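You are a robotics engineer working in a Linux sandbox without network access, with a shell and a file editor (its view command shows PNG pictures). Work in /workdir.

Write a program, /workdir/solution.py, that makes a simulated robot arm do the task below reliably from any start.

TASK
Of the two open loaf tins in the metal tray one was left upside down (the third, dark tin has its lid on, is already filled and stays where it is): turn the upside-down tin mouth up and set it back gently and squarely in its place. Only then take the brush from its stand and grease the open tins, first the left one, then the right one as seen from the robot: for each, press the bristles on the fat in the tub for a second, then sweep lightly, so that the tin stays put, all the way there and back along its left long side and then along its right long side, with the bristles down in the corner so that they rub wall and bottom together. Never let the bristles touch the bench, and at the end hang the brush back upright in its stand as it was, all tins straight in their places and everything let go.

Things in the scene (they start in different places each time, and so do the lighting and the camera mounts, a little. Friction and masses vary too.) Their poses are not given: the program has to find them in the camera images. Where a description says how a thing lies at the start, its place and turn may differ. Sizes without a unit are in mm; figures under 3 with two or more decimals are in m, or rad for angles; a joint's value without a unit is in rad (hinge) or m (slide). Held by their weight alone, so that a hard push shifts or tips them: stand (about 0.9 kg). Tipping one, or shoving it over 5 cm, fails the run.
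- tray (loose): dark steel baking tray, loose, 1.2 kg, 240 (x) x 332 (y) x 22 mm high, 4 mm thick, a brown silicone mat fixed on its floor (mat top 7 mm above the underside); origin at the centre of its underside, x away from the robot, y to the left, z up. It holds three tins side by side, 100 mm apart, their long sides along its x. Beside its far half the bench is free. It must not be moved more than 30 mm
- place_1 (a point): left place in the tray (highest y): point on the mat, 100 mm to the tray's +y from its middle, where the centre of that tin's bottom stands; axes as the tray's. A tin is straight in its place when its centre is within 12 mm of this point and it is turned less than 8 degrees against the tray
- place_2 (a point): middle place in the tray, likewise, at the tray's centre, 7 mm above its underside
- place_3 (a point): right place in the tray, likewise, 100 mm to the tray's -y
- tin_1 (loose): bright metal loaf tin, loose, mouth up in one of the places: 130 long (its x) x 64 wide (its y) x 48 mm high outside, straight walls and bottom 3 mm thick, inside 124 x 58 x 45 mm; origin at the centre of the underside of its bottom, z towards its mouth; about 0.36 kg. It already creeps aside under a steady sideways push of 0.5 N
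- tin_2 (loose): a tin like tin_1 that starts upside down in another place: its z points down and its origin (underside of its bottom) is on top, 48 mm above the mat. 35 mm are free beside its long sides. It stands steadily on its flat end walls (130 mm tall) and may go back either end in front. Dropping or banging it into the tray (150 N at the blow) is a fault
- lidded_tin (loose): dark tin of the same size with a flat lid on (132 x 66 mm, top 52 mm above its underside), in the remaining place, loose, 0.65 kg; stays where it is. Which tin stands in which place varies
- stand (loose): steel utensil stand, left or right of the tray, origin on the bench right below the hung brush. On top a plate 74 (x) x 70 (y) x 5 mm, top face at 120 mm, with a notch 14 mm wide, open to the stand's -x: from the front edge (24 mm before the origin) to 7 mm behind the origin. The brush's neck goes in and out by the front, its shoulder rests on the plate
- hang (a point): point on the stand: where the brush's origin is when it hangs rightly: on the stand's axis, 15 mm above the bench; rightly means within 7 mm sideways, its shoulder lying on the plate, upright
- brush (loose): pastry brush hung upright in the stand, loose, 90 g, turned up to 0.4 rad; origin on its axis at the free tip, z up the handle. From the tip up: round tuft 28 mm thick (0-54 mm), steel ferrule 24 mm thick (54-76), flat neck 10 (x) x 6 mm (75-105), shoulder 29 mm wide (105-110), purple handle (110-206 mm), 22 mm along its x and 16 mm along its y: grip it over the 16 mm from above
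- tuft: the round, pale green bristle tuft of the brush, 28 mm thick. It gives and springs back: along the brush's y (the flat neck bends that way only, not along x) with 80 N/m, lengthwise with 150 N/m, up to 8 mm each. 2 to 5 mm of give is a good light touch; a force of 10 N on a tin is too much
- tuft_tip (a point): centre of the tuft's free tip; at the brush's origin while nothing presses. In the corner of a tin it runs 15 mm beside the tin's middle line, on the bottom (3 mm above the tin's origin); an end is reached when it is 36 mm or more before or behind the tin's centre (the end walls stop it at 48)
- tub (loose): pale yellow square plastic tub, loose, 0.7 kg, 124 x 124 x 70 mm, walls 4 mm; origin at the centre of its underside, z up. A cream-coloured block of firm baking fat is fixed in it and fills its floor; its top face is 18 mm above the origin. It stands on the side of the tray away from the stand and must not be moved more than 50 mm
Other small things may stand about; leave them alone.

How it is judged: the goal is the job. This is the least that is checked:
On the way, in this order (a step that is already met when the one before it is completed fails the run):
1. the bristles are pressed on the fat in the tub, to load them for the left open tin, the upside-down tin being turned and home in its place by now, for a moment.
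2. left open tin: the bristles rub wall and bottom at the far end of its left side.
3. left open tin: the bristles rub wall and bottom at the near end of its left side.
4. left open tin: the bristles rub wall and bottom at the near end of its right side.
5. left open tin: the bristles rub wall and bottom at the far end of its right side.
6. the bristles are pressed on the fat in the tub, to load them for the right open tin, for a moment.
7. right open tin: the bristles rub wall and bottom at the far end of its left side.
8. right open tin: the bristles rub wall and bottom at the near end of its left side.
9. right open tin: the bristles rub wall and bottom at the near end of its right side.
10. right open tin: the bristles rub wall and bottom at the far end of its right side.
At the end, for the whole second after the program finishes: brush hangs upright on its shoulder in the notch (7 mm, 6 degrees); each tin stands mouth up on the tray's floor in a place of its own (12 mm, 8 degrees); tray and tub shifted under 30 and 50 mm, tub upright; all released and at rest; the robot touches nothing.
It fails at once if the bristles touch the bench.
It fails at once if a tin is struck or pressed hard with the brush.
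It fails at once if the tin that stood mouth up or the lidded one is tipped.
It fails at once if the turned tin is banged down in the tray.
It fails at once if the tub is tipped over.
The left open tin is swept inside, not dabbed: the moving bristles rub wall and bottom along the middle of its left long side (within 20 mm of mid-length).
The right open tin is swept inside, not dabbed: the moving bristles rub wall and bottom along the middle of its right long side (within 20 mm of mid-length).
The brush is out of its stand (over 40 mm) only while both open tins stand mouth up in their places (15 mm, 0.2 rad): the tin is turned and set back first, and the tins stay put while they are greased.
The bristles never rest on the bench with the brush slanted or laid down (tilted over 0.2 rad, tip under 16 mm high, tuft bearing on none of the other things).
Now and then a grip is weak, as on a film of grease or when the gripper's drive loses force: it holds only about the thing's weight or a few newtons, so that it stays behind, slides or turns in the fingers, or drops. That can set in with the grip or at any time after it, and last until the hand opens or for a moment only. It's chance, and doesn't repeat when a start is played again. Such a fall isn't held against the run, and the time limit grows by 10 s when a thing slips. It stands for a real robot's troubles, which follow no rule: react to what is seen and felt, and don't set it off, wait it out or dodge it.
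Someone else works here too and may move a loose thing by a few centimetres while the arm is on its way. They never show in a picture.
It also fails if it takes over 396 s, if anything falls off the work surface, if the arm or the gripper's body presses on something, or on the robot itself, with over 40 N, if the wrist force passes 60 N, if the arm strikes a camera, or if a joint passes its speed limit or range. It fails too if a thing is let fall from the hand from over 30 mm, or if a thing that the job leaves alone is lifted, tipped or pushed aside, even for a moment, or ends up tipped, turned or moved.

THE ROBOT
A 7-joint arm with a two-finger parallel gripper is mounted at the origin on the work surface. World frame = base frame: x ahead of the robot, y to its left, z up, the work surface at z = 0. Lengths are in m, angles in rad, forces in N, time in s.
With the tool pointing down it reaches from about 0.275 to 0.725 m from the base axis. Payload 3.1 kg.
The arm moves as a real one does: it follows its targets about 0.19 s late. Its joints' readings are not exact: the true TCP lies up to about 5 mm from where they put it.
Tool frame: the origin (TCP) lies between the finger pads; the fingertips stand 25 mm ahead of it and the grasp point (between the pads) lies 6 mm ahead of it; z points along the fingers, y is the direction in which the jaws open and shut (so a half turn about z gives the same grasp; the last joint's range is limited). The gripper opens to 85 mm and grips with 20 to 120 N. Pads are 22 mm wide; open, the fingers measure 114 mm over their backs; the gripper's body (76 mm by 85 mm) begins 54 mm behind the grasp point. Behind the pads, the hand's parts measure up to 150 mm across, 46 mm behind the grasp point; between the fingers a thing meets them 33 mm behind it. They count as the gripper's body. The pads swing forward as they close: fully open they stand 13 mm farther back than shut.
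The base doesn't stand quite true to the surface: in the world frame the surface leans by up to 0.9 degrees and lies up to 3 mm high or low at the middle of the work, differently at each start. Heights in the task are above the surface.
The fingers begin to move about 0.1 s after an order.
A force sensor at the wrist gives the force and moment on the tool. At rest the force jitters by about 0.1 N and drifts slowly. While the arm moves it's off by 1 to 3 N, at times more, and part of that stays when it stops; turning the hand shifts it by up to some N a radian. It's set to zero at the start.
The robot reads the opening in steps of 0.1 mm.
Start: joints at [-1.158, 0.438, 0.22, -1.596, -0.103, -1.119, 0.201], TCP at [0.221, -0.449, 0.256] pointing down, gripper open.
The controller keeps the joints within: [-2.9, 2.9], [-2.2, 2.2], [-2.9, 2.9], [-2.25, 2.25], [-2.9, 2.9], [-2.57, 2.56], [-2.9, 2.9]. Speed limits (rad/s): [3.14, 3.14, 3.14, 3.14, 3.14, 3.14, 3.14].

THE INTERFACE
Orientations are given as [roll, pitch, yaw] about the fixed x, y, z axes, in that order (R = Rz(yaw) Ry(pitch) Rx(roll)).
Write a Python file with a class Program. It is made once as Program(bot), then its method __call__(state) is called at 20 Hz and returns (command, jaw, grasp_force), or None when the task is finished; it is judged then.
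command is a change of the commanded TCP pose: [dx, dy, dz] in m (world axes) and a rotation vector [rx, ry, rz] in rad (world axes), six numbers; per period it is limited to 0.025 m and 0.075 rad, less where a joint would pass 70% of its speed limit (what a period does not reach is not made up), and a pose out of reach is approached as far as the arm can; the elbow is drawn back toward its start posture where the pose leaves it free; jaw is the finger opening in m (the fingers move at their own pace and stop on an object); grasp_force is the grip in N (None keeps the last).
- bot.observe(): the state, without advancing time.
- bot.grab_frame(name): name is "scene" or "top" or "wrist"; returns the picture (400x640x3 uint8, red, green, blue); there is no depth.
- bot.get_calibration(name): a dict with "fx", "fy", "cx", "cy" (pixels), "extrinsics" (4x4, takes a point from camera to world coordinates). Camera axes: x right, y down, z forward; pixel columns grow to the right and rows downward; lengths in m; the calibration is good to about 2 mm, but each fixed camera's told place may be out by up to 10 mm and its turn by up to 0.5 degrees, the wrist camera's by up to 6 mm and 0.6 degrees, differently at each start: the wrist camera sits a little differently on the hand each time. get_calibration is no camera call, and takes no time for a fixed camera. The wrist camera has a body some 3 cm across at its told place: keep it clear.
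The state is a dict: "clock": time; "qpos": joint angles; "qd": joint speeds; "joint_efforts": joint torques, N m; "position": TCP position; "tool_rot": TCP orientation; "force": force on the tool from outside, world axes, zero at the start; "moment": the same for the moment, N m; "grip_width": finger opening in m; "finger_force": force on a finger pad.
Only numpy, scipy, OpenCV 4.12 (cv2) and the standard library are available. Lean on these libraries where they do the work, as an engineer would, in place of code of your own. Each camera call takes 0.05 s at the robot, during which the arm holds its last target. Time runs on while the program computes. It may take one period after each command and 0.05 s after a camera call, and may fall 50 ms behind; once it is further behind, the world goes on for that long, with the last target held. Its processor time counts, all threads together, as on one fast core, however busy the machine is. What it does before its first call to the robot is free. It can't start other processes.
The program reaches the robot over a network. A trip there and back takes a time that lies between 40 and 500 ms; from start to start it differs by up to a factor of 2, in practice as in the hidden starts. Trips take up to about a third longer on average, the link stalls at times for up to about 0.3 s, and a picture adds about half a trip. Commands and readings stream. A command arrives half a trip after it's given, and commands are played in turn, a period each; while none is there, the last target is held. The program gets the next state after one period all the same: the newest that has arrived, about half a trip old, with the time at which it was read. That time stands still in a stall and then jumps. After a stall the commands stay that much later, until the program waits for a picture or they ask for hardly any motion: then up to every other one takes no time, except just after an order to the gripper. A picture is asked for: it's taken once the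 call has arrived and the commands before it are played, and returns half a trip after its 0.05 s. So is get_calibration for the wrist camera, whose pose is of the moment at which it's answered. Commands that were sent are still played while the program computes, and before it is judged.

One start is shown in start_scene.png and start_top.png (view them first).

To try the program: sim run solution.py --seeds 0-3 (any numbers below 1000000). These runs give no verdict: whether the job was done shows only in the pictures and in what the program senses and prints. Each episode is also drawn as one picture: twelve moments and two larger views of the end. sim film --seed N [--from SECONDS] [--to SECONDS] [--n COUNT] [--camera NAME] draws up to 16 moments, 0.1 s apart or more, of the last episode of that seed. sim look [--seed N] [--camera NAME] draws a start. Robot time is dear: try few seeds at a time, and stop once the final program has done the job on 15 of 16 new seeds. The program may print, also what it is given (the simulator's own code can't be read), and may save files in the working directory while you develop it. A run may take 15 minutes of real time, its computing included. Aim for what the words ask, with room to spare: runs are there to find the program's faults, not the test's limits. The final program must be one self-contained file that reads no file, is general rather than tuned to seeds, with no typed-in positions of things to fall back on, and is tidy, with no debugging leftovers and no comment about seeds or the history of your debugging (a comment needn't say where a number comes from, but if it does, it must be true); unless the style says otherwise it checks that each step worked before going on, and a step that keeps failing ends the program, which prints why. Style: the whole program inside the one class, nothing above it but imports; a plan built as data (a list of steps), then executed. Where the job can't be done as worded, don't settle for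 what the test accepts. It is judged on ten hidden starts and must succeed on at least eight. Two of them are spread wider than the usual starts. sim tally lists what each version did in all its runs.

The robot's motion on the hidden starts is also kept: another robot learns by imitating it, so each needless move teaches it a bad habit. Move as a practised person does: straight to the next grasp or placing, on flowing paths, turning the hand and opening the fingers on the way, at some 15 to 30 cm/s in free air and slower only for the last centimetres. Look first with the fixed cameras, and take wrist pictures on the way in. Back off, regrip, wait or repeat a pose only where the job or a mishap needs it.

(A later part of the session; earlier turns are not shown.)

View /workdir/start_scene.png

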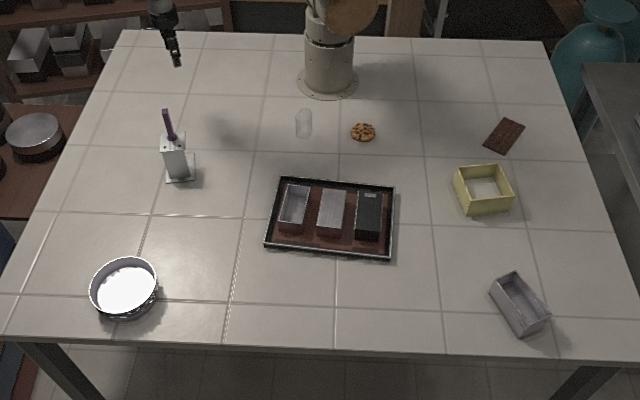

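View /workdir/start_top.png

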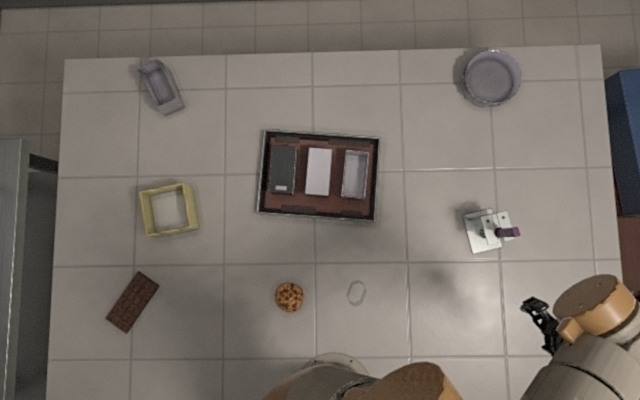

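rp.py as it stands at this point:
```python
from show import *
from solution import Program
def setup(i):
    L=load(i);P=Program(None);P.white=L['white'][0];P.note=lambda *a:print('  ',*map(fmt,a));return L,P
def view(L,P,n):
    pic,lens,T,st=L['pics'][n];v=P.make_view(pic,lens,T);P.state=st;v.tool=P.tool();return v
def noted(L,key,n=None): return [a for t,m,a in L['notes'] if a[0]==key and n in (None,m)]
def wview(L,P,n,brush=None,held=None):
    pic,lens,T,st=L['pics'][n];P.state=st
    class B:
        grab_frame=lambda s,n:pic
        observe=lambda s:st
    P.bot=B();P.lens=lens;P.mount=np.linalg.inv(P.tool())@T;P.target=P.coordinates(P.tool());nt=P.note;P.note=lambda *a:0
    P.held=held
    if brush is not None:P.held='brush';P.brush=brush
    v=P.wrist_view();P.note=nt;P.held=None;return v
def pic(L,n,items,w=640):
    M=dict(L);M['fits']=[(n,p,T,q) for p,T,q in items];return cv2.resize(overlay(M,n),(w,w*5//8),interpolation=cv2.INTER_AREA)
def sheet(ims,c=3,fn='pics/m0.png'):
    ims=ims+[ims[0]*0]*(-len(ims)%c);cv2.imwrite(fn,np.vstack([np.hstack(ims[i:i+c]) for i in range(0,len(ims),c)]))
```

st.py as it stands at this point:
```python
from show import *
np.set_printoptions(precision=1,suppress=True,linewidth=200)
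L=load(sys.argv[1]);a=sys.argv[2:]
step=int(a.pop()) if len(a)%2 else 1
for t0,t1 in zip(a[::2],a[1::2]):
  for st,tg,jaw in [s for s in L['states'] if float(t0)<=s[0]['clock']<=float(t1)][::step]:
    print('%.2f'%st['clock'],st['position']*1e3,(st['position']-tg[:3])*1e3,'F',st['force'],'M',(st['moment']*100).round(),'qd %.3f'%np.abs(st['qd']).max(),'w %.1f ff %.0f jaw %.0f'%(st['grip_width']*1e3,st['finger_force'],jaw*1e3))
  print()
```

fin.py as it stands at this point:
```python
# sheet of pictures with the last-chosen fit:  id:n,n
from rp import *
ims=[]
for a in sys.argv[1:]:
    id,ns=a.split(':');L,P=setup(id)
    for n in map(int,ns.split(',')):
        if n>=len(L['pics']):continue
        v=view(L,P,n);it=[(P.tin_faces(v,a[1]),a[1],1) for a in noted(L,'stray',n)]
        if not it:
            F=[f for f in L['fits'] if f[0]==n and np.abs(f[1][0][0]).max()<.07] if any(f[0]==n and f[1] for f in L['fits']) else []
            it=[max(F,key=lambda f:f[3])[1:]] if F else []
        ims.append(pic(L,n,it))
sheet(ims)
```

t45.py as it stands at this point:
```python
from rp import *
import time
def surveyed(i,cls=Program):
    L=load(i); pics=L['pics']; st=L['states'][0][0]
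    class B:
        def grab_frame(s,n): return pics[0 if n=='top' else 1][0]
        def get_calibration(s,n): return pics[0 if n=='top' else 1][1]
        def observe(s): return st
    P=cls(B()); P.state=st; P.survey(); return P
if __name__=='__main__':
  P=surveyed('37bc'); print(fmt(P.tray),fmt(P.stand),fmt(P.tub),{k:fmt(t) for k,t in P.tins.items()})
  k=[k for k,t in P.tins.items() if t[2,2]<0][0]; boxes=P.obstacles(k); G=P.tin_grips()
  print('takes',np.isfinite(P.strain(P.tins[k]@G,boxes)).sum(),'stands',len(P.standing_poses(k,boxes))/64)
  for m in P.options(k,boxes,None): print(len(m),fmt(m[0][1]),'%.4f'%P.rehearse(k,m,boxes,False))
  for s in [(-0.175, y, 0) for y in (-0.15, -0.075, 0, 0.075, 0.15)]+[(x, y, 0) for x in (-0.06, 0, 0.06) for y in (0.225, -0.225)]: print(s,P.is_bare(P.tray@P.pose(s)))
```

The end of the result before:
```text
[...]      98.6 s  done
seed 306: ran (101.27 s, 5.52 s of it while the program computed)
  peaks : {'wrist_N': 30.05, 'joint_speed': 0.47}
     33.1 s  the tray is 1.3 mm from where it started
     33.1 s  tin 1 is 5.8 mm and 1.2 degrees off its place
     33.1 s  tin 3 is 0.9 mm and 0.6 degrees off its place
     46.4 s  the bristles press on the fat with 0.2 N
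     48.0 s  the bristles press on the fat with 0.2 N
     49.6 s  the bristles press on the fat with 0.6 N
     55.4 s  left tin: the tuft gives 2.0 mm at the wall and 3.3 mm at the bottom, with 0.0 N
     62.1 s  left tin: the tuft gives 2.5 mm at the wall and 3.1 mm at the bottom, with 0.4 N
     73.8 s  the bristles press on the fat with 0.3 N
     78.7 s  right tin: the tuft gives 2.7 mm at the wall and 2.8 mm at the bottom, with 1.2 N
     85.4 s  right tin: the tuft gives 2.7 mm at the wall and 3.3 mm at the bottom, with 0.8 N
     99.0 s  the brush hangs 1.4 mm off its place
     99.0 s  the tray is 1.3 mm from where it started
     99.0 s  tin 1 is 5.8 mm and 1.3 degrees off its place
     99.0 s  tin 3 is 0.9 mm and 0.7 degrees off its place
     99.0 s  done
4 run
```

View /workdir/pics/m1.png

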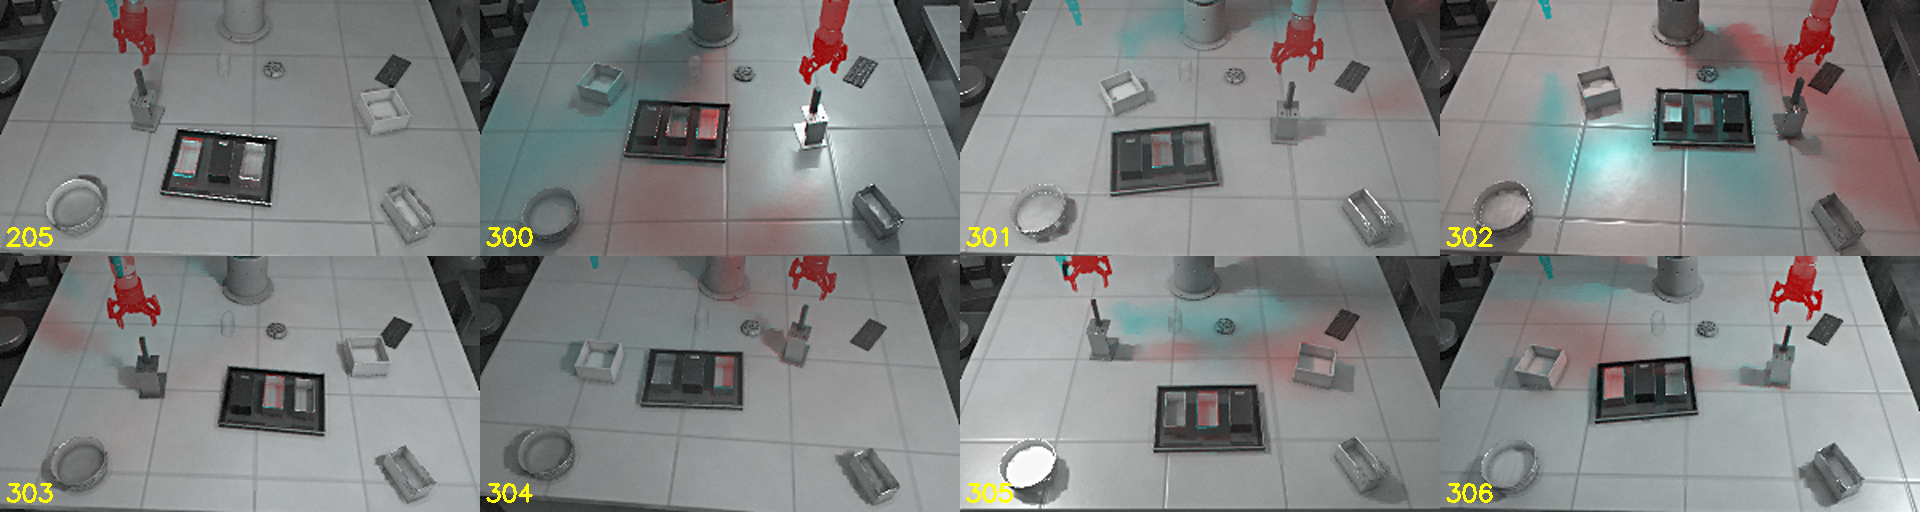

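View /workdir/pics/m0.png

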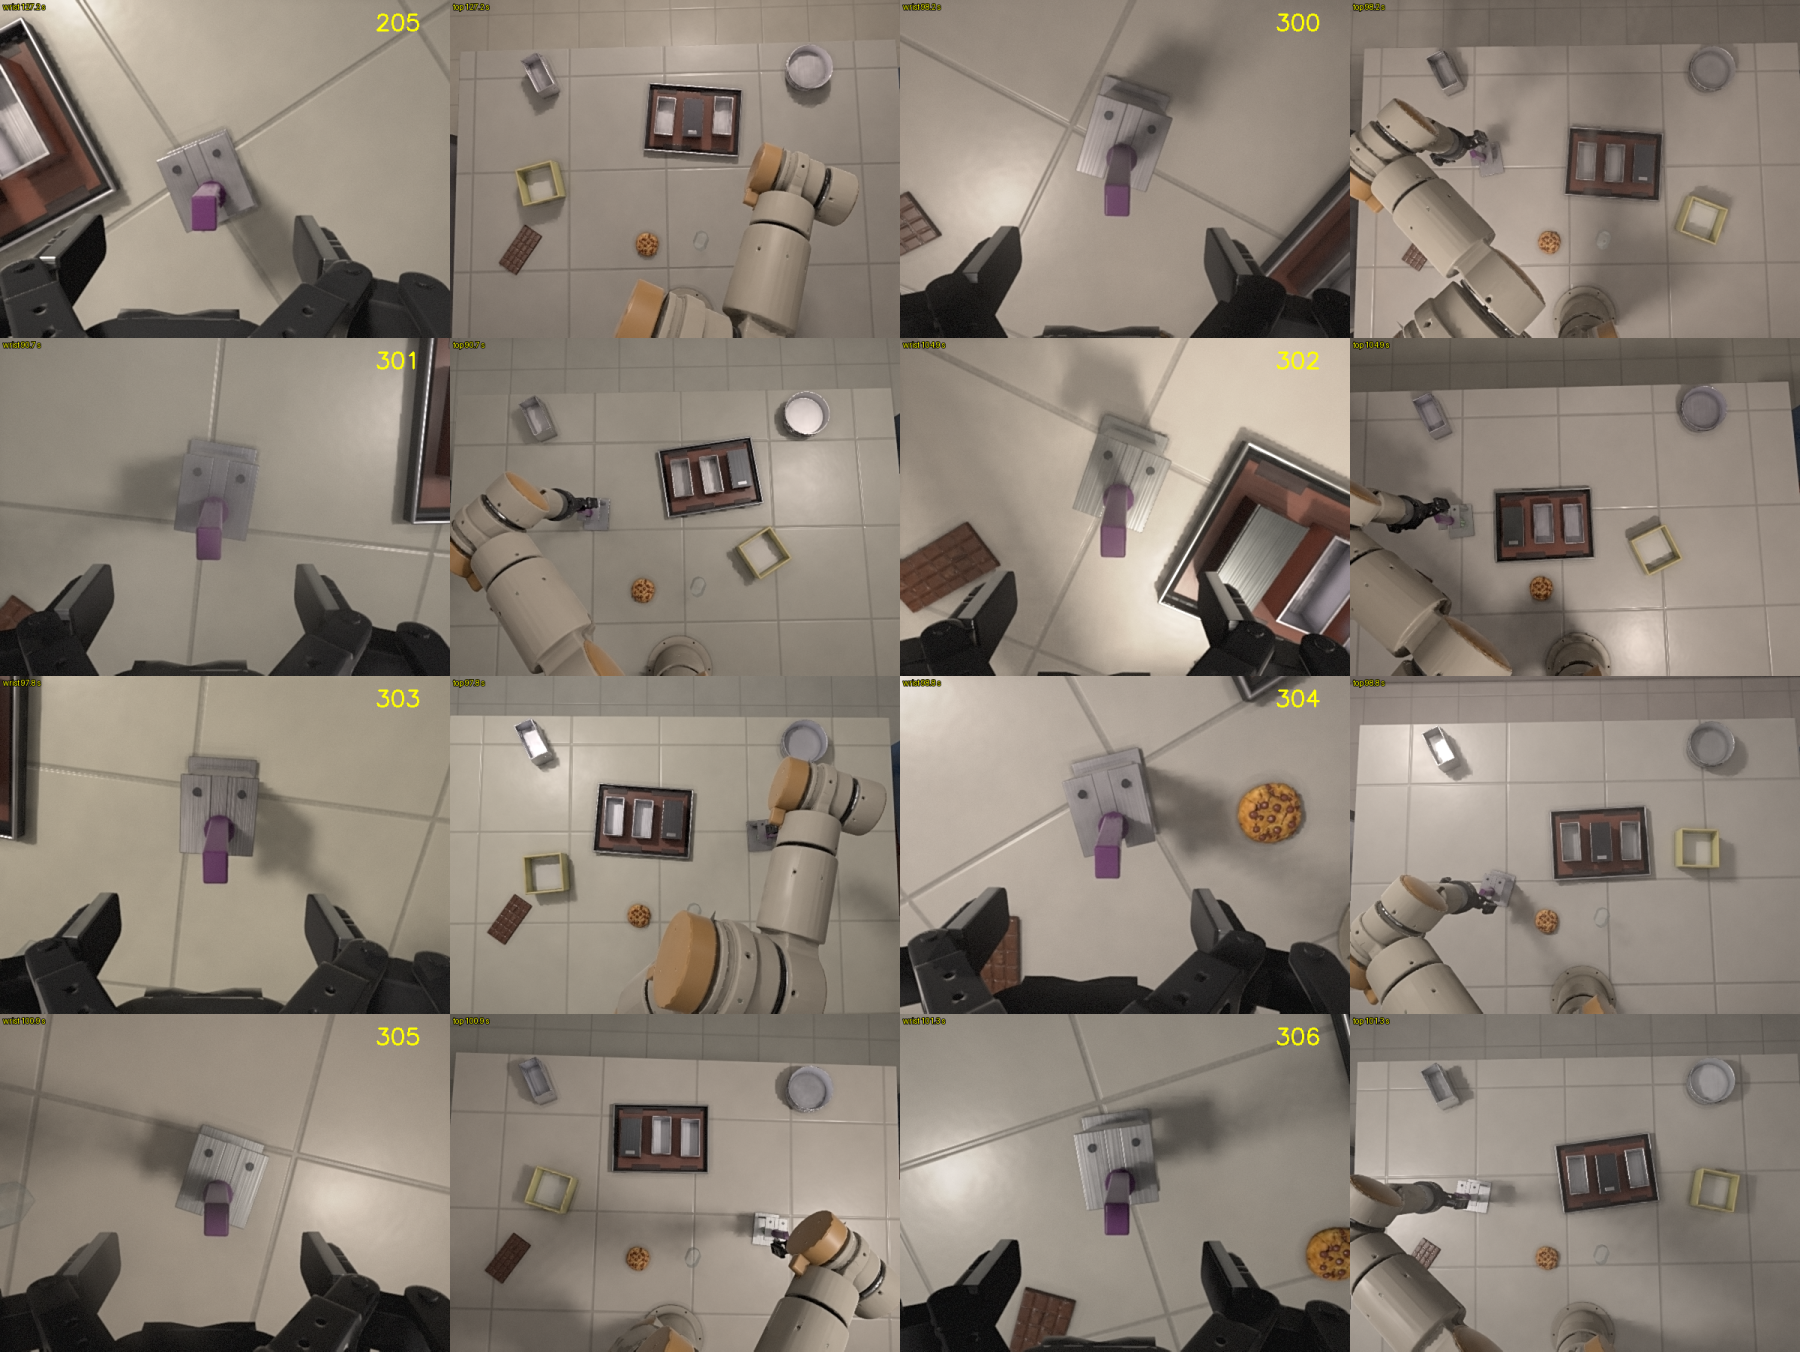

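```bash
cd /workdir && cp solution.py v13.py; cat > devsw.py <<'E'

Logged=Program
class Program(Logged):
    PLAN=[("survey",),("turn_tin",),("fin",)]
    def f(s,T): return '[%.1f %.1f %.1f|%.1f]'%(*(1000*T[:3,3]),np.degrees(s.heading(T)))
    def shift_tray(s,sh): Logged.shift_tray(s,sh); print('  pic',s.n-1,'shift',(1000*sh[:3,3]).round(1),'tray',s.f(s.tray))
    def survey(s): Logged.survey(s); print('tray',s.f(s.tray),{k:s.f(t) for k,t in s.tins.items()})
    def see_tin(s,v,k): Logged.see_tin(s,v,k); print('  pic',s.n-1,'tin',s.f(s.tins[k]),'place',s.f(s.place(k)))
    def see_held_tin(s,v,k):
        a=s.tin_in_hand; r=Logged.see_held_tin(s,v,k); print('  pic',s.n-1,'in hand',(1000*a[:3,3]).round(1),(1000*s.tin_in_hand[:3,3]).round(1),'turn %.3f'%r); return r
    def set_down(s,k,g,m):
        yield from Logged.set_down(s,k,g,m); print('  %.1f set'%s.state['clock'],s.f(s.tins[k]),'goal',s.f(g))
    def see_stray_tin(s,v,k,sp): r=Logged.see_stray_tin(s,v,k,sp); print('  pic',s.n-1,'stray',s.f(s.tins[k]),'place',s.f(s.place(k))); return r
    def fin(s):
        s.jaw=s.OPEN
        yield from s.travel(s.route(s.last_pose(), s.hand_pose(s.apply(s.stand,(-0.005,0,0.28)),0.0,s.brush_lean())))
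        s.check_tins()
E
cat solution.py devtail.py devsw.py > dev.py; sim run dev.py --seeds 205,305,306 | sed 's/(forces smoothed.*limit)//' | grep -v -e drawn -e printed
```

```text
seed 205: ran (36.63 s, 2.94 s of it while the program computed)
  peaks : {'wrist_N': 12.51, 'joint_speed': 0.51}
    log 0993
    tray [695.5 -48.5 -0.4|-5.7] {0: '[705.4 51.0 30.6|-5.7]', 2: '[683.9 -146.5 30.6|-5.4]'}
      pic 2 shift [ 4.5 -6.4 -0.5] tray [700.0 -54.8 -0.9|-5.7]
      pic 2 tin [688.5 -152.9 30.1|-5.7] place [690.1 -154.3 30.1|-5.7]
      pic 3 in hand [20.9  0.  41.7] [16.2 -0.1 33.7] turn 0.002
      13.4 set [511.3 -35.8 64.9|144.2] goal [511.0 -35.9 64.1|172.7]
      pic 4 tin [506.9 -37.3 62.3|152.6] place [690.1 -154.3 30.1|-5.7]
      pic 5 in hand [23.3  0.  41.3] [18.8 -0.1 39.4] turn 0.002
      27.3 set [690.6 -154.5 31.0|-5.7] goal [690.1 -154.3 30.1|-5.7]
     29.2 s  the tray is 0.3 mm from where it started
     29.2 s  tin 1 is 2.3 mm and 1.3 degrees off its place
     29.2 s  tin 3 is 13.8 mm and 0.4 degrees off its place
     29.2 s  setback in fin: a tin does not seem to stand in its place
      pic 7 stray [695.0 -157.4 32.2|174.3] place [690.1 -154.3 30.1|-5.7]
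     34.8 s  the tray is 0.3 mm from where it started
     34.8 s  tin 1 is 2.3 mm and 1.4 degrees off its place
     34.8 s  done
seed 305: ran (34.72 s, 1.25 s of it while the program computed)
  peaks : {'wrist_N': 12.67, 'joint_speed': 0.51}
    log bc65
    tray [678.1 62.9 -0.6|0.5] {1: '[672.8 63.0 30.4|0.2]', 2: '[679.1 -37.1 30.4|0.5]'}
      pic 2 shift [ -3.  -16.4   0.1] tray [675.1 46.5 -0.5|0.5]
      pic 2 tin [669.7 46.7 30.5|-0.2] place [675.1 46.5 30.5|0.5]
      pic 3 in hand [18.5  0.  42.6] [20.5 -1.1 43.1] turn 0.013
      15.2 set [609.6 46.0 72.5|-86.7] goal [609.1 45.9 71.5|-166.8]
      pic 4 tin [610.8 44.7 69.7|96.6] place [675.1 46.5 30.5|0.5]
      pic 5 in hand [23.7  0.  43.2] [23.2 -0.2 42.4] turn 0.010
      29.9 set [676.5 46.4 29.8|0.6] goal [675.1 46.5 30.5|0.5]
     32.6 s  the tray is 1.0 mm from where it started
     32.6 s  tin 2 is 5.9 mm and 1.6 degrees off its place
     32.6 s  tin 3 is 4.5 mm and 0.9 degrees off its place
     32.6 s  done
seed 306: ran (34.28 s, 2.24 s of it while the program computed)
  peaks : {'wrist_N': 33.26, 'joint_speed': 0.48}
    log 7936
    tray [552.3 -87.9 -0.7|6.6] {0: '[540.8 11.5 30.3|6.6]', 2: '[562.7 -189.3 30.3|8.1]'}
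      pic 2 shift [-5.4 -7.8 -0. ] tray [546.9 -95.6 -0.7|6.6]
      pic 2 tin [557.2 -197.0 30.3|7.6] place [558.4 -195.0 30.3|6.6]
      pic 3 in hand [32.6  0.  33.4] [32.7 -0.  33.9] turn 0.006
      15.1 set [524.7 -192.8 68.5|98.2] goal [525.1 -193.8 71.3|145.8]
      pic 4 tin [531.1 -194.5 70.1|74.4] place [558.4 -195.0 30.3|6.6]
      pic 5 in hand [30.4  0.  37.3] [29.  -0.1 37.1] turn 0.005
      29.1 set [558.7 -194.9 28.5|6.6] goal [558.4 -195.0 30.3|6.6]
     32.3 s  the tray is 1.4 mm from where it started
     32.3 s  tin 1 is 5.9 mm and 1.0 degrees off its place
     32.3 s  tin 3 is 0.7 mm and 0.4 degrees off its place
     32.3 s  done
3 run
```

```bash
cd /workdir && python3 - <<'E'
from rp import *
L,P=setup('0993')
for n in (2,3,5,7):
    p,l,T,st=L['pics'][n]; P.state=st; print(n,'%.2f'%st['clock'],fmt(P.tool()),np.abs(st['qd']).max().round(3))
for f in L['fits']:
    if f[0] in(2,7): print(f[0],len(f[1]),fmt(f[2]),'%.2f'%f[3],np.abs(f[1][0][0]).max(0)) if f[3]>.6 else 0
E
python3 st.py 0993 4.6 7.4 2| cut -c1-130; python3 fin.py 0993:2,3,4,5,6,7
```

View /workdir/pics/m0.png

```text
2 4.85 [639.6 -145.9 159.1|-179.9 -45.0 -5.5] 0.103
3 10.43 [512.7 -23.7 179.8|179.9 44.9 83.9] 0.04
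5 23.63 [645.5 -149.7 179.5|-180.0 -45.0 -5.8] 0.144
7 31.68 [632.7 -142.2 222.5|179.9 -11.5 -12.6] 0.007
2 1 [688.2 -152.9 30.6|0.0 -0.0 -5.7] 0.95 [0.065 0.032 0.024]
2 1 [688.2 -152.9 30.6|0.0 -0.0 -5.7] 0.95 [0.065 0.032 0.024]
2 1 [688.5 -152.9 30.1|0.0 -0.0 -5.7] 0.95 [0.065 0.032 0.024]
2 1 [688.5 -152.9 30.1|0.0 -0.0 -5.7] 0.95 [0.065 0.032 0.024]
2 1 [695.6 -55.3 -0.9|-0.0 0.0 -5.8] 0.62 [0.117 0.163 0.022]
2 1 [690.5 -54.8 -0.9|-0.0 0.0 -5.9] 0.94 [0.117 0.163 0.022]
7 1 [698.1 -57.6 -0.9|-0.0 0.0 -6.2] 0.72 [0.117 0.163 0.022]
7 1 [692.1 -56.8 -0.9|-0.0 0.0 -5.9] 0.97 [0.117 0.163 0.022]
7 1 [694.8 -157.3 56.1|0.5 1.0 174.2] 1.00 [0.065 0.032 0.   ]
7 1 [697.5 -157.8 67.5|11.9 6.8 173.0] 0.70 [0.065 0.032 0.   ]
7 1 [696.7 -162.9 67.4|-2.6 -12.0 175.6] 0.81 [0.065 0.024 0.   ]
7 1 [701.0 -161.3 92.8|-2.8 -8.4 175.8] 0.68 [0.065 0.024 0.   ]
7 1 [672.8 -157.1 129.0|-1.2 0.0 84.2] 0.91 [0.024 0.032 0.   ]
7 1 [726.3 -172.7 135.6|-10.1 0.7 -5.9] 0.64 [0.024 0.032 0.   ]
7 1 [724.8 -172.7 149.5|5.3 -0.1 -2.6] 0.66 [0.024 0.032 0.   ]
7 1 [695.0 -157.4 32.2|0.0 0.0 174.3] 1.00 [0.065 0.032 0.024]
7 1 [695.0 -157.4 32.2|0.0 0.0 174.3] 1.00 [0.065 0.032 0.024]
7 1 [695.0 -157.4 32.2|0.0 0.0 174.3] 1.00 [0.065 0.032 0.024]
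7 1 [695.0 -157.4 32.2|0.0 0.0 174.3] 1.00 [0.065 0.032 0.024]
7 1 [695.0 -157.4 32.2|0.0 0.0 174.3] 1.00 [0.065 0.032 0.024]
7 1 [695.0 -157.4 32.2|0.0 0.0 174.3] 1.00 [0.065 0.032 0.024]
7 1 [697.2 -164.0 43.5|90.0 -0.0 174.2] 0.87 [0.065 0.032 0.024]
7 1 [697.2 -164.0 43.5|90.0 -0.0 174.2] 0.87 [0.065 0.032 0.024]
7 1 [697.2 -164.0 43.5|90.0 -0.0 174.2] 0.87 [0.065 0.032 0.024]
7 1 [673.0 -157.1 64.2|-94.5 90.0 -10.2] 0.89 [0.065 0.032 0.024]
7 1 [673.0 -157.1 64.2|-94.5 90.0 -10.2] 0.89 [0.065 0.032 0.024]
7 1 [673.0 -157.1 64.2|-94.5 90.0 -10.2] 0.89 [0.065 0.032 0.024]
5.04 [ 639.4 -146.   159. ] [-0.1  0.1  1. ] F [-0.3 -0.1  0.5] M [ 8. 65. -0.] qd 0.015 w 85.0 ff 0 jaw 85
5.14 [ 639.4 -145.8  159. ] [-0.5  0.4  7.6] F [-0.4  0.1  0.1] M [ 7. 65.  1.] qd 0.004 w 85.0 ff 0 jaw 85
5.24 [ 639.4 -145.7  158.9] [-1.3  1.  23.4] F [-0.5  0.1  0.4] M [ 7. 66.  0.] qd 0.043 w 85.0 ff 0 jaw 85
5.34 [ 639.4 -145.7  158.5] [-2.5  1.8 45.5] F [0.  0.2 0.4] M [ 5. 65.  1.] qd 0.111 w 85.0 ff 0 jaw 85
5.44 [ 639.4 -145.8  157.3] [-3.4  2.2 65.9] F [-0.7  0.2  1.3] M [ 9. 61.  0.] qd 0.165 w 85.0 ff 0 jaw 85
5.54 [ 640.8 -146.3  149.3] [-2.5  2.  73.7] F [-0.3 -0.3  2.5] M [ 7. 60.  0.] qd 0.330 w 85.0 ff 0 jaw 85
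5.64 [ 641.6 -146.7  130.5] [-1.9  1.7 66.4] F [0.4 0.3 1.1] M [ 7. 65. -0.] qd 0.467 w 85.0 ff 0 jaw 85
5.74 [ 642.  -147.   108.7] [-1.4  1.4 54. ] F [-0.4 -0.1  0.1] M [ 6. 66.  2.] qd 0.479 w 85.0 ff 0 jaw 85
5.84 [ 642.1 -147.3   88.9] [-1.3  1.1 41.2] F [ 0.5 -0.7  0. ] M [ 9. 70. -1.] qd 0.391 w 85.0 ff 0 jaw 85
5.94 [ 642.3 -147.6   73.9] [-1.1  0.8 29.6] F [ 0.1 -0.7  0.8] M [ 7. 66. -1.] qd 0.288 w 85.0 ff 0 jaw 85
6.04 [ 643.  -147.9   62.9] [-0.5  0.5 19.5] F [-1.2 -0.2  0.4] M [ 7. 68. -0.] qd 0.221 w 85.0 ff 0 jaw 85
6.14 [ 643.5 -148.1   54.3] [ 0.   0.3 11. ] F [ 0.2 -0.4 -0.3] M [ 8. 68. -4.] qd 0.158 w 85.0 ff 0 jaw 69
6.24 [ 643.5 -148.2   48.3] [0.1 0.2 5. ] F [-0.5  0.3  0.2] M [10. 69.  2.] qd 0.131 w 85.0 ff 0 jaw 69
6.34 [ 643.6 -148.3   45.4] [0.2 0.1 2.1] F [-0.6 -0.1  0.3] M [ 8. 67.  0.] qd 0.118 w 85.0 ff 0 jaw 69
6.44 [ 643.9 -148.4   44.6] [ 0.5  0.  -0.7] F [-0.2  0.1  0.3] M [ 8. 65.  0.] qd 0.104 w 79.5 ff 0 jaw 65
6.54 [ 644.  -148.4   43.9] [ 0.6 -0.  -2.4] F [-0.7 -0.5  0.4] M [ 8. 67.  1.] qd 0.093 w 69.2 ff 0 jaw 0
6.64 [ 644.1 -148.6   43.4] [ 0.7 -0.2 -2.9] F [-0.6 -0.7  0.6] M [ 2. 65. -5.] qd 0.086 w 69.0 ff 0 jaw 0
6.74 [ 644.2 -148.5   42.8] [ 0.8 -0.1 -3.5] F [-0.2  0.3  0. ] M [ 8. 67.  1.] qd 0.077 w 65.5 ff 0 jaw 0
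6.84 [ 644.1 -148.3   43.8] [ 0.6  0.1 -2.5] F [-0.3  0.2 -2.8] M [ 15. 121.   2.] qd 0.076 w 63.2 ff 74 jaw 0
6.94 [ 645.1 -148.7   45.9] [ 1.6 -0.3 -0.7] F [-0.2 -0.6 -3. ] M [ 12. 114.  -1.] qd 0.070 w 63.2 ff 74 jaw 0
7.04 [ 644.7 -148.6   46.5] [ 1.3 -0.2 -1.6] F [-0.4  0.1 -3. ] M [ 12. 118.   0.] qd 0.066 w 63.2 ff 74 jaw 0
7.14 [ 644.1 -148.4   46.4] [ 0.7 -0.  -5.6] F [-0.4 -0.  -2.9] M [ 12. 119.   0.] qd 0.061 w 63.2 ff 74 jaw 0
7.24 [ 644.  -148.4   46.6] [  0.6   0.  -13.2] F [-0.7  0.1 -2.9] M [ 13. 120.   1.] qd 0.058 w 63.2 ff 74 jaw 0
7.34 [ 643.9 -148.3   47.3] [  0.4   0.1 -24.2] F [-0.1 -0.1 -2.6] M [ 13. 120.   2.] qd 0.047 w 63.2 ff 74 jaw 0
```

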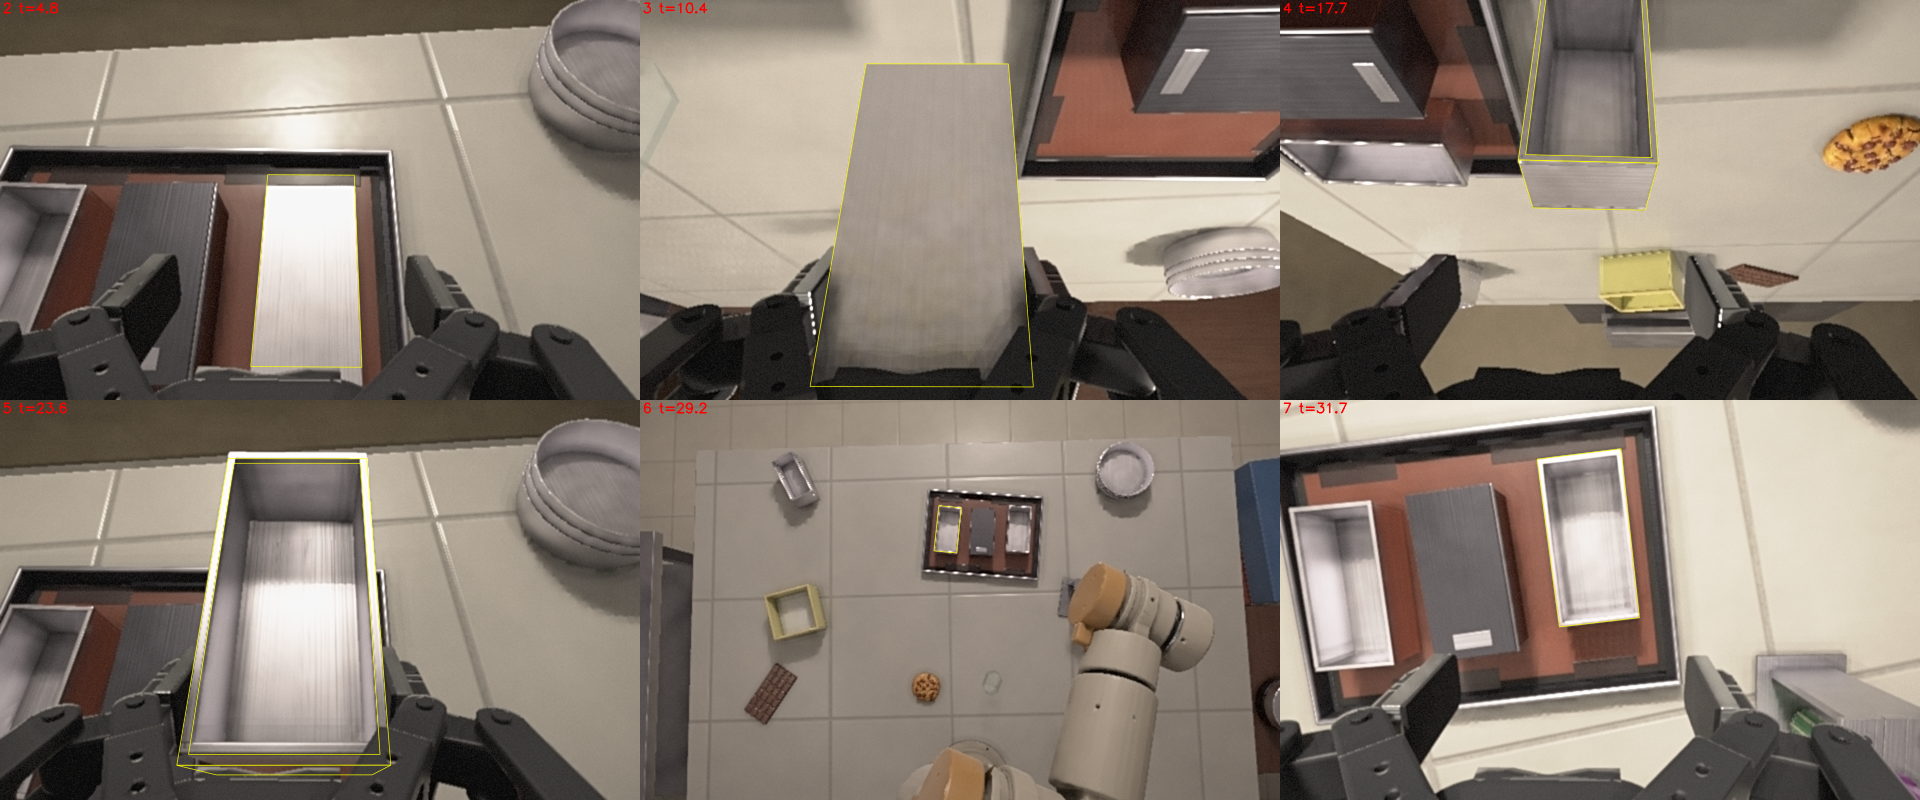

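```bash
cd /workdir && cat > t50.py <<'E'
from t45 import *
import v11,v13
np.set_printoptions(precision=1,suppress=True,linewidth=200)
C=[]
for f in sorted(glob.glob('data/run_*.pkl')):
    i=f[-8:-4]
    try: L,P0=setup(i); P=surveyed(i)
    except Exception: continue
    if len(L['pics'])<4 or L['pics'][2][3]['grip_width']<.08: continue
    k=[k for k,t in P.tins.items() if t[2,2]<0][0]
    if np.linalg.norm(L['pics'][2][3]['position'][:2]-P.tins[k][:2,3])>.12: continue
    if any(np.abs(c['tray']-P.tray).max()<.004 for c in C): continue
    v=wview(L,P0,2); C.append(dict(id=i,k=k,tray=P.tray,tin=P.tins[k],pic=L['pics'][2][0],lens=L['pics'][2][1],T=v.T,hidden=v.hidden,white=P0.white))
pickle.dump(C,open('data/first.bin','wb')); print(len(C))
E
python3 t50.py; cat > t51.py <<'E'
from rp import *
import v11,v13
np.set_printoptions(precision=1,suppress=True,linewidth=200)
for c in pickle.load(open('data/first.bin','rb')):
    out=[]
    for R in (v11.Program(None),v13.Program(None),Program(None)):
        R.white=c['white']; v=R.make_view(c['pic'],c['lens'],c['T']); v.hidden=c['hidden']; R.tins={0:c['tin']}; R.see_level_tin(v,0,.05); out.append(1000*(R.tins[0]-c['tin'])[:3,3])
    tray=R.pose(out[-1]/1000)@c['tray']; s=''
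    for g in (tray,R.search(v,R.tray_rim,tray,(.06,.06),.24,.04,.004)[0]):
        T,q=R.fit(R.masked(v,[R.apply(R.place(k,g),R.lidded_body) for k in range(3)]),R.tray_rim,g,R.spread(0.01,0.0001,0.001,0.05),(7,4,3,2))
        s+=' rim %s %.2f'%(1000*(T-tray)[:2,3],q)
    print(c['id'],out[2],'v11',out[0]-out[2],'v13',out[1]-out[2],s)
E
python3 t51.py
```

```text
30
0915 [-9.7 -4.6  2.9] v11 [-0. -0.  0.] v13 [0. 0. 0.]  rim [-0.4  0.9] 0.94 rim [-0.4  0.9] 0.94
1378 [-13.4  -4.1  -0.3] v11 [ 0.  0. -0.] v13 [0. 0. 0.]  rim [-0.  0.] 0.97 rim [-0.  0.] 0.97
1468 [  4.5 -15.7  -2.1] v11 [ 0.  0. -0.] v13 [0. 0. 0.]  rim [-1.3 -0.6] 0.98 rim [-1.3 -0.6] 0.98
3589 [-1.3 -3.1 -1.1] v11 [ 0.  0. -0.] v13 [0. 0. 0.]  rim [-0.3  0.3] 0.90 rim [-0.3  0.3] 0.90
3664 [2.3 0.3 0.6] v11 [ 0.4 -0.2  1.3] v13 [0. 0. 0.]  rim [-2.9 -0.9] 0.59 rim [-1.3 -1.1] 0.67
23c4 [-4.1  2.4 -2.2] v11 [ 0.  0. -0.] v13 [0. 0. 0.]  rim [-1.2 -0.3] 0.89 rim [-1.2 -0.3] 0.89
9728 [-2.4 -0.4  1.2] v11 [-0. -0.  0.] v13 [0. 0. 0.]  rim [-0.4 -0.2] 0.78 rim [-0.4 -0.2] 0.78
ddb3 [-12.   -6.7  -1.1] v11 [-0.  0. -0.] v13 [0. 0. 0.]  rim [ 0.4 -1. ] 0.85 rim [ 0.4 -1. ] 0.85
6a91 [-1.6 -1.9 -0.3] v11 [ 0.  0. -0.] v13 [0. 0. 0.]  rim [-2.1  0.1] 1.00 rim [-2.1  0.1] 1.00
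a0c4 [10.5 -3.8 -3.5] v11 [-0.1  0.  -0.1] v13 [0. 0. 0.]  rim [-3.2  0.7] 0.66 rim [-2.2  0.6] 0.85
ebfb [-2.9 -5.8  7. ] v11 [-0.  0.  0.] v13 [0. 0. 0.]  rim [-1.4 -0.4] 1.00 rim [-1.2  1.8] 1.00
e9f0 [-10.3  -9.1  -0.7] v11 [ 0. -0. -0.] v13 [0. 0. 0.]  rim [-0.7 -0.6] 0.98 rim [-0.7 -0.6] 0.98
29f6 [  8.6 -12.1   3. ] v11 [-0.  0.  0.] v13 [0. 0. 0.]  rim [-1.7 -2.1] 0.83 rim [-1.7 -2.1] 0.83
8df4 [-2.5 -6.3 -1.8] v11 [ 0.  0. -0.] v13 [0. 0. 0.]  rim [-1.1  0.6] 1.00 rim [-1.1  0.6] 1.00
edf0 [  0.1 -10.3   2.2] v11 [-0. -0.  0.] v13 [0. 0. 0.]  rim [ 1.1 -0.6] 0.91 rim [ 1.1 -0.6] 0.91
ee7b [3.  5.7 3. ] v11 [-0. -0.  0.] v13 [0. 0. 0.]  rim [-1.3 -0.8] 1.00 rim [-1.3 -0.8] 1.00
3cb7 [-2.6 -7.7  0.7] v11 [ 0.1 -0.   0.1] v13 [0. 0. 0.]  rim [-2.6 -0.1] 0.70 rim [-2.8 -0. ] 0.76
6842 [1.7 1.6 0.1] v11 [-0. -0.  0.] v13 [0. 0. 0.]  rim [-0.1  0.6] 0.82 rim [-0.1  0.6] 0.82
a532 [ -8.  -12.7   1.9] v11 [-0. -0.  0.] v13 [0. 0. 0.]  rim [ 1.7 -0.8] 0.96 rim [ 2.2 -1.3] 0.80
d401 [-3.5  6.7  1.5] v11 [-0. -0.  0.] v13 [0. 0. 0.]  rim [-1.2 -0.7] 0.97 rim [-1.2 -0.7] 0.97
74fc [ -7.8 -11.9   0.8] v11 [-0.1  0.   0.1] v13 [0. 0. 0.]  rim [-3.2  0.4] 0.88 rim [-3.1  0.5] 0.69
7291 [-2.7  2.7  2.7] v11 [-0.  -0.   0.1] v13 [0. 0. 0.]  rim [ 0.3 -0.3] 0.90 rim [ 0.3 -0.3] 0.90
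0b51 [ -0.6 -19.7  -1.7] v11 [-0.2 -0.  -0.2] v13 [0. 0. 0.]  rim [-2.3 -0.2] 0.88 rim [-2.4 -0.2] 0.89
2c6d [-1.3 -0.7 -1.8] v11 [-0.  0. -0.] v13 [0. 0. 0.]  rim [-0.1 -0.1] 0.81 rim [-0.1 -0.1] 0.81
4d9f [-9.9 -9.4  3.8] v11 [-0. -0.  0.] v13 [0. 0. 0.]  rim [-2.  -0.4] 0.98 rim [-2.  -0.4] 0.98
a1dd [-14.2  -4.5   1.7] v11 [-0.  0.  0.] v13 [0. 0. 0.]  rim [-1.   0.9] 0.91 rim [-1.   0.9] 0.91
c063 [8.9 1.9 0.8] v11 [-0. -0.  0.] v13 [0. 0. 0.]  rim [-0.  -1.2] 1.00 rim [-0.  -1.2] 1.00
0993 [ 4.5 -6.4 -0.5] v11 [ 0.  0. -0.] v13 [0. 0. 0.]  rim [-4.5 -0.5] 0.62 rim [-9.5  0. ] 0.94
7936 [-5.4 -7.8 -0. ] v11 [ 0.  0. -0.] v13 [0. 0. 0.]  rim [0.7 0.2] 0.88 rim [0.7 0.2] 0.88
bc65 [ -3.  -16.4   0.1] v11 [-0.  0.  0.] v13 [0. 0. 0.]  rim [-0.9  0.8] 0.85 rim [-0.9  0.8] 0.85
```

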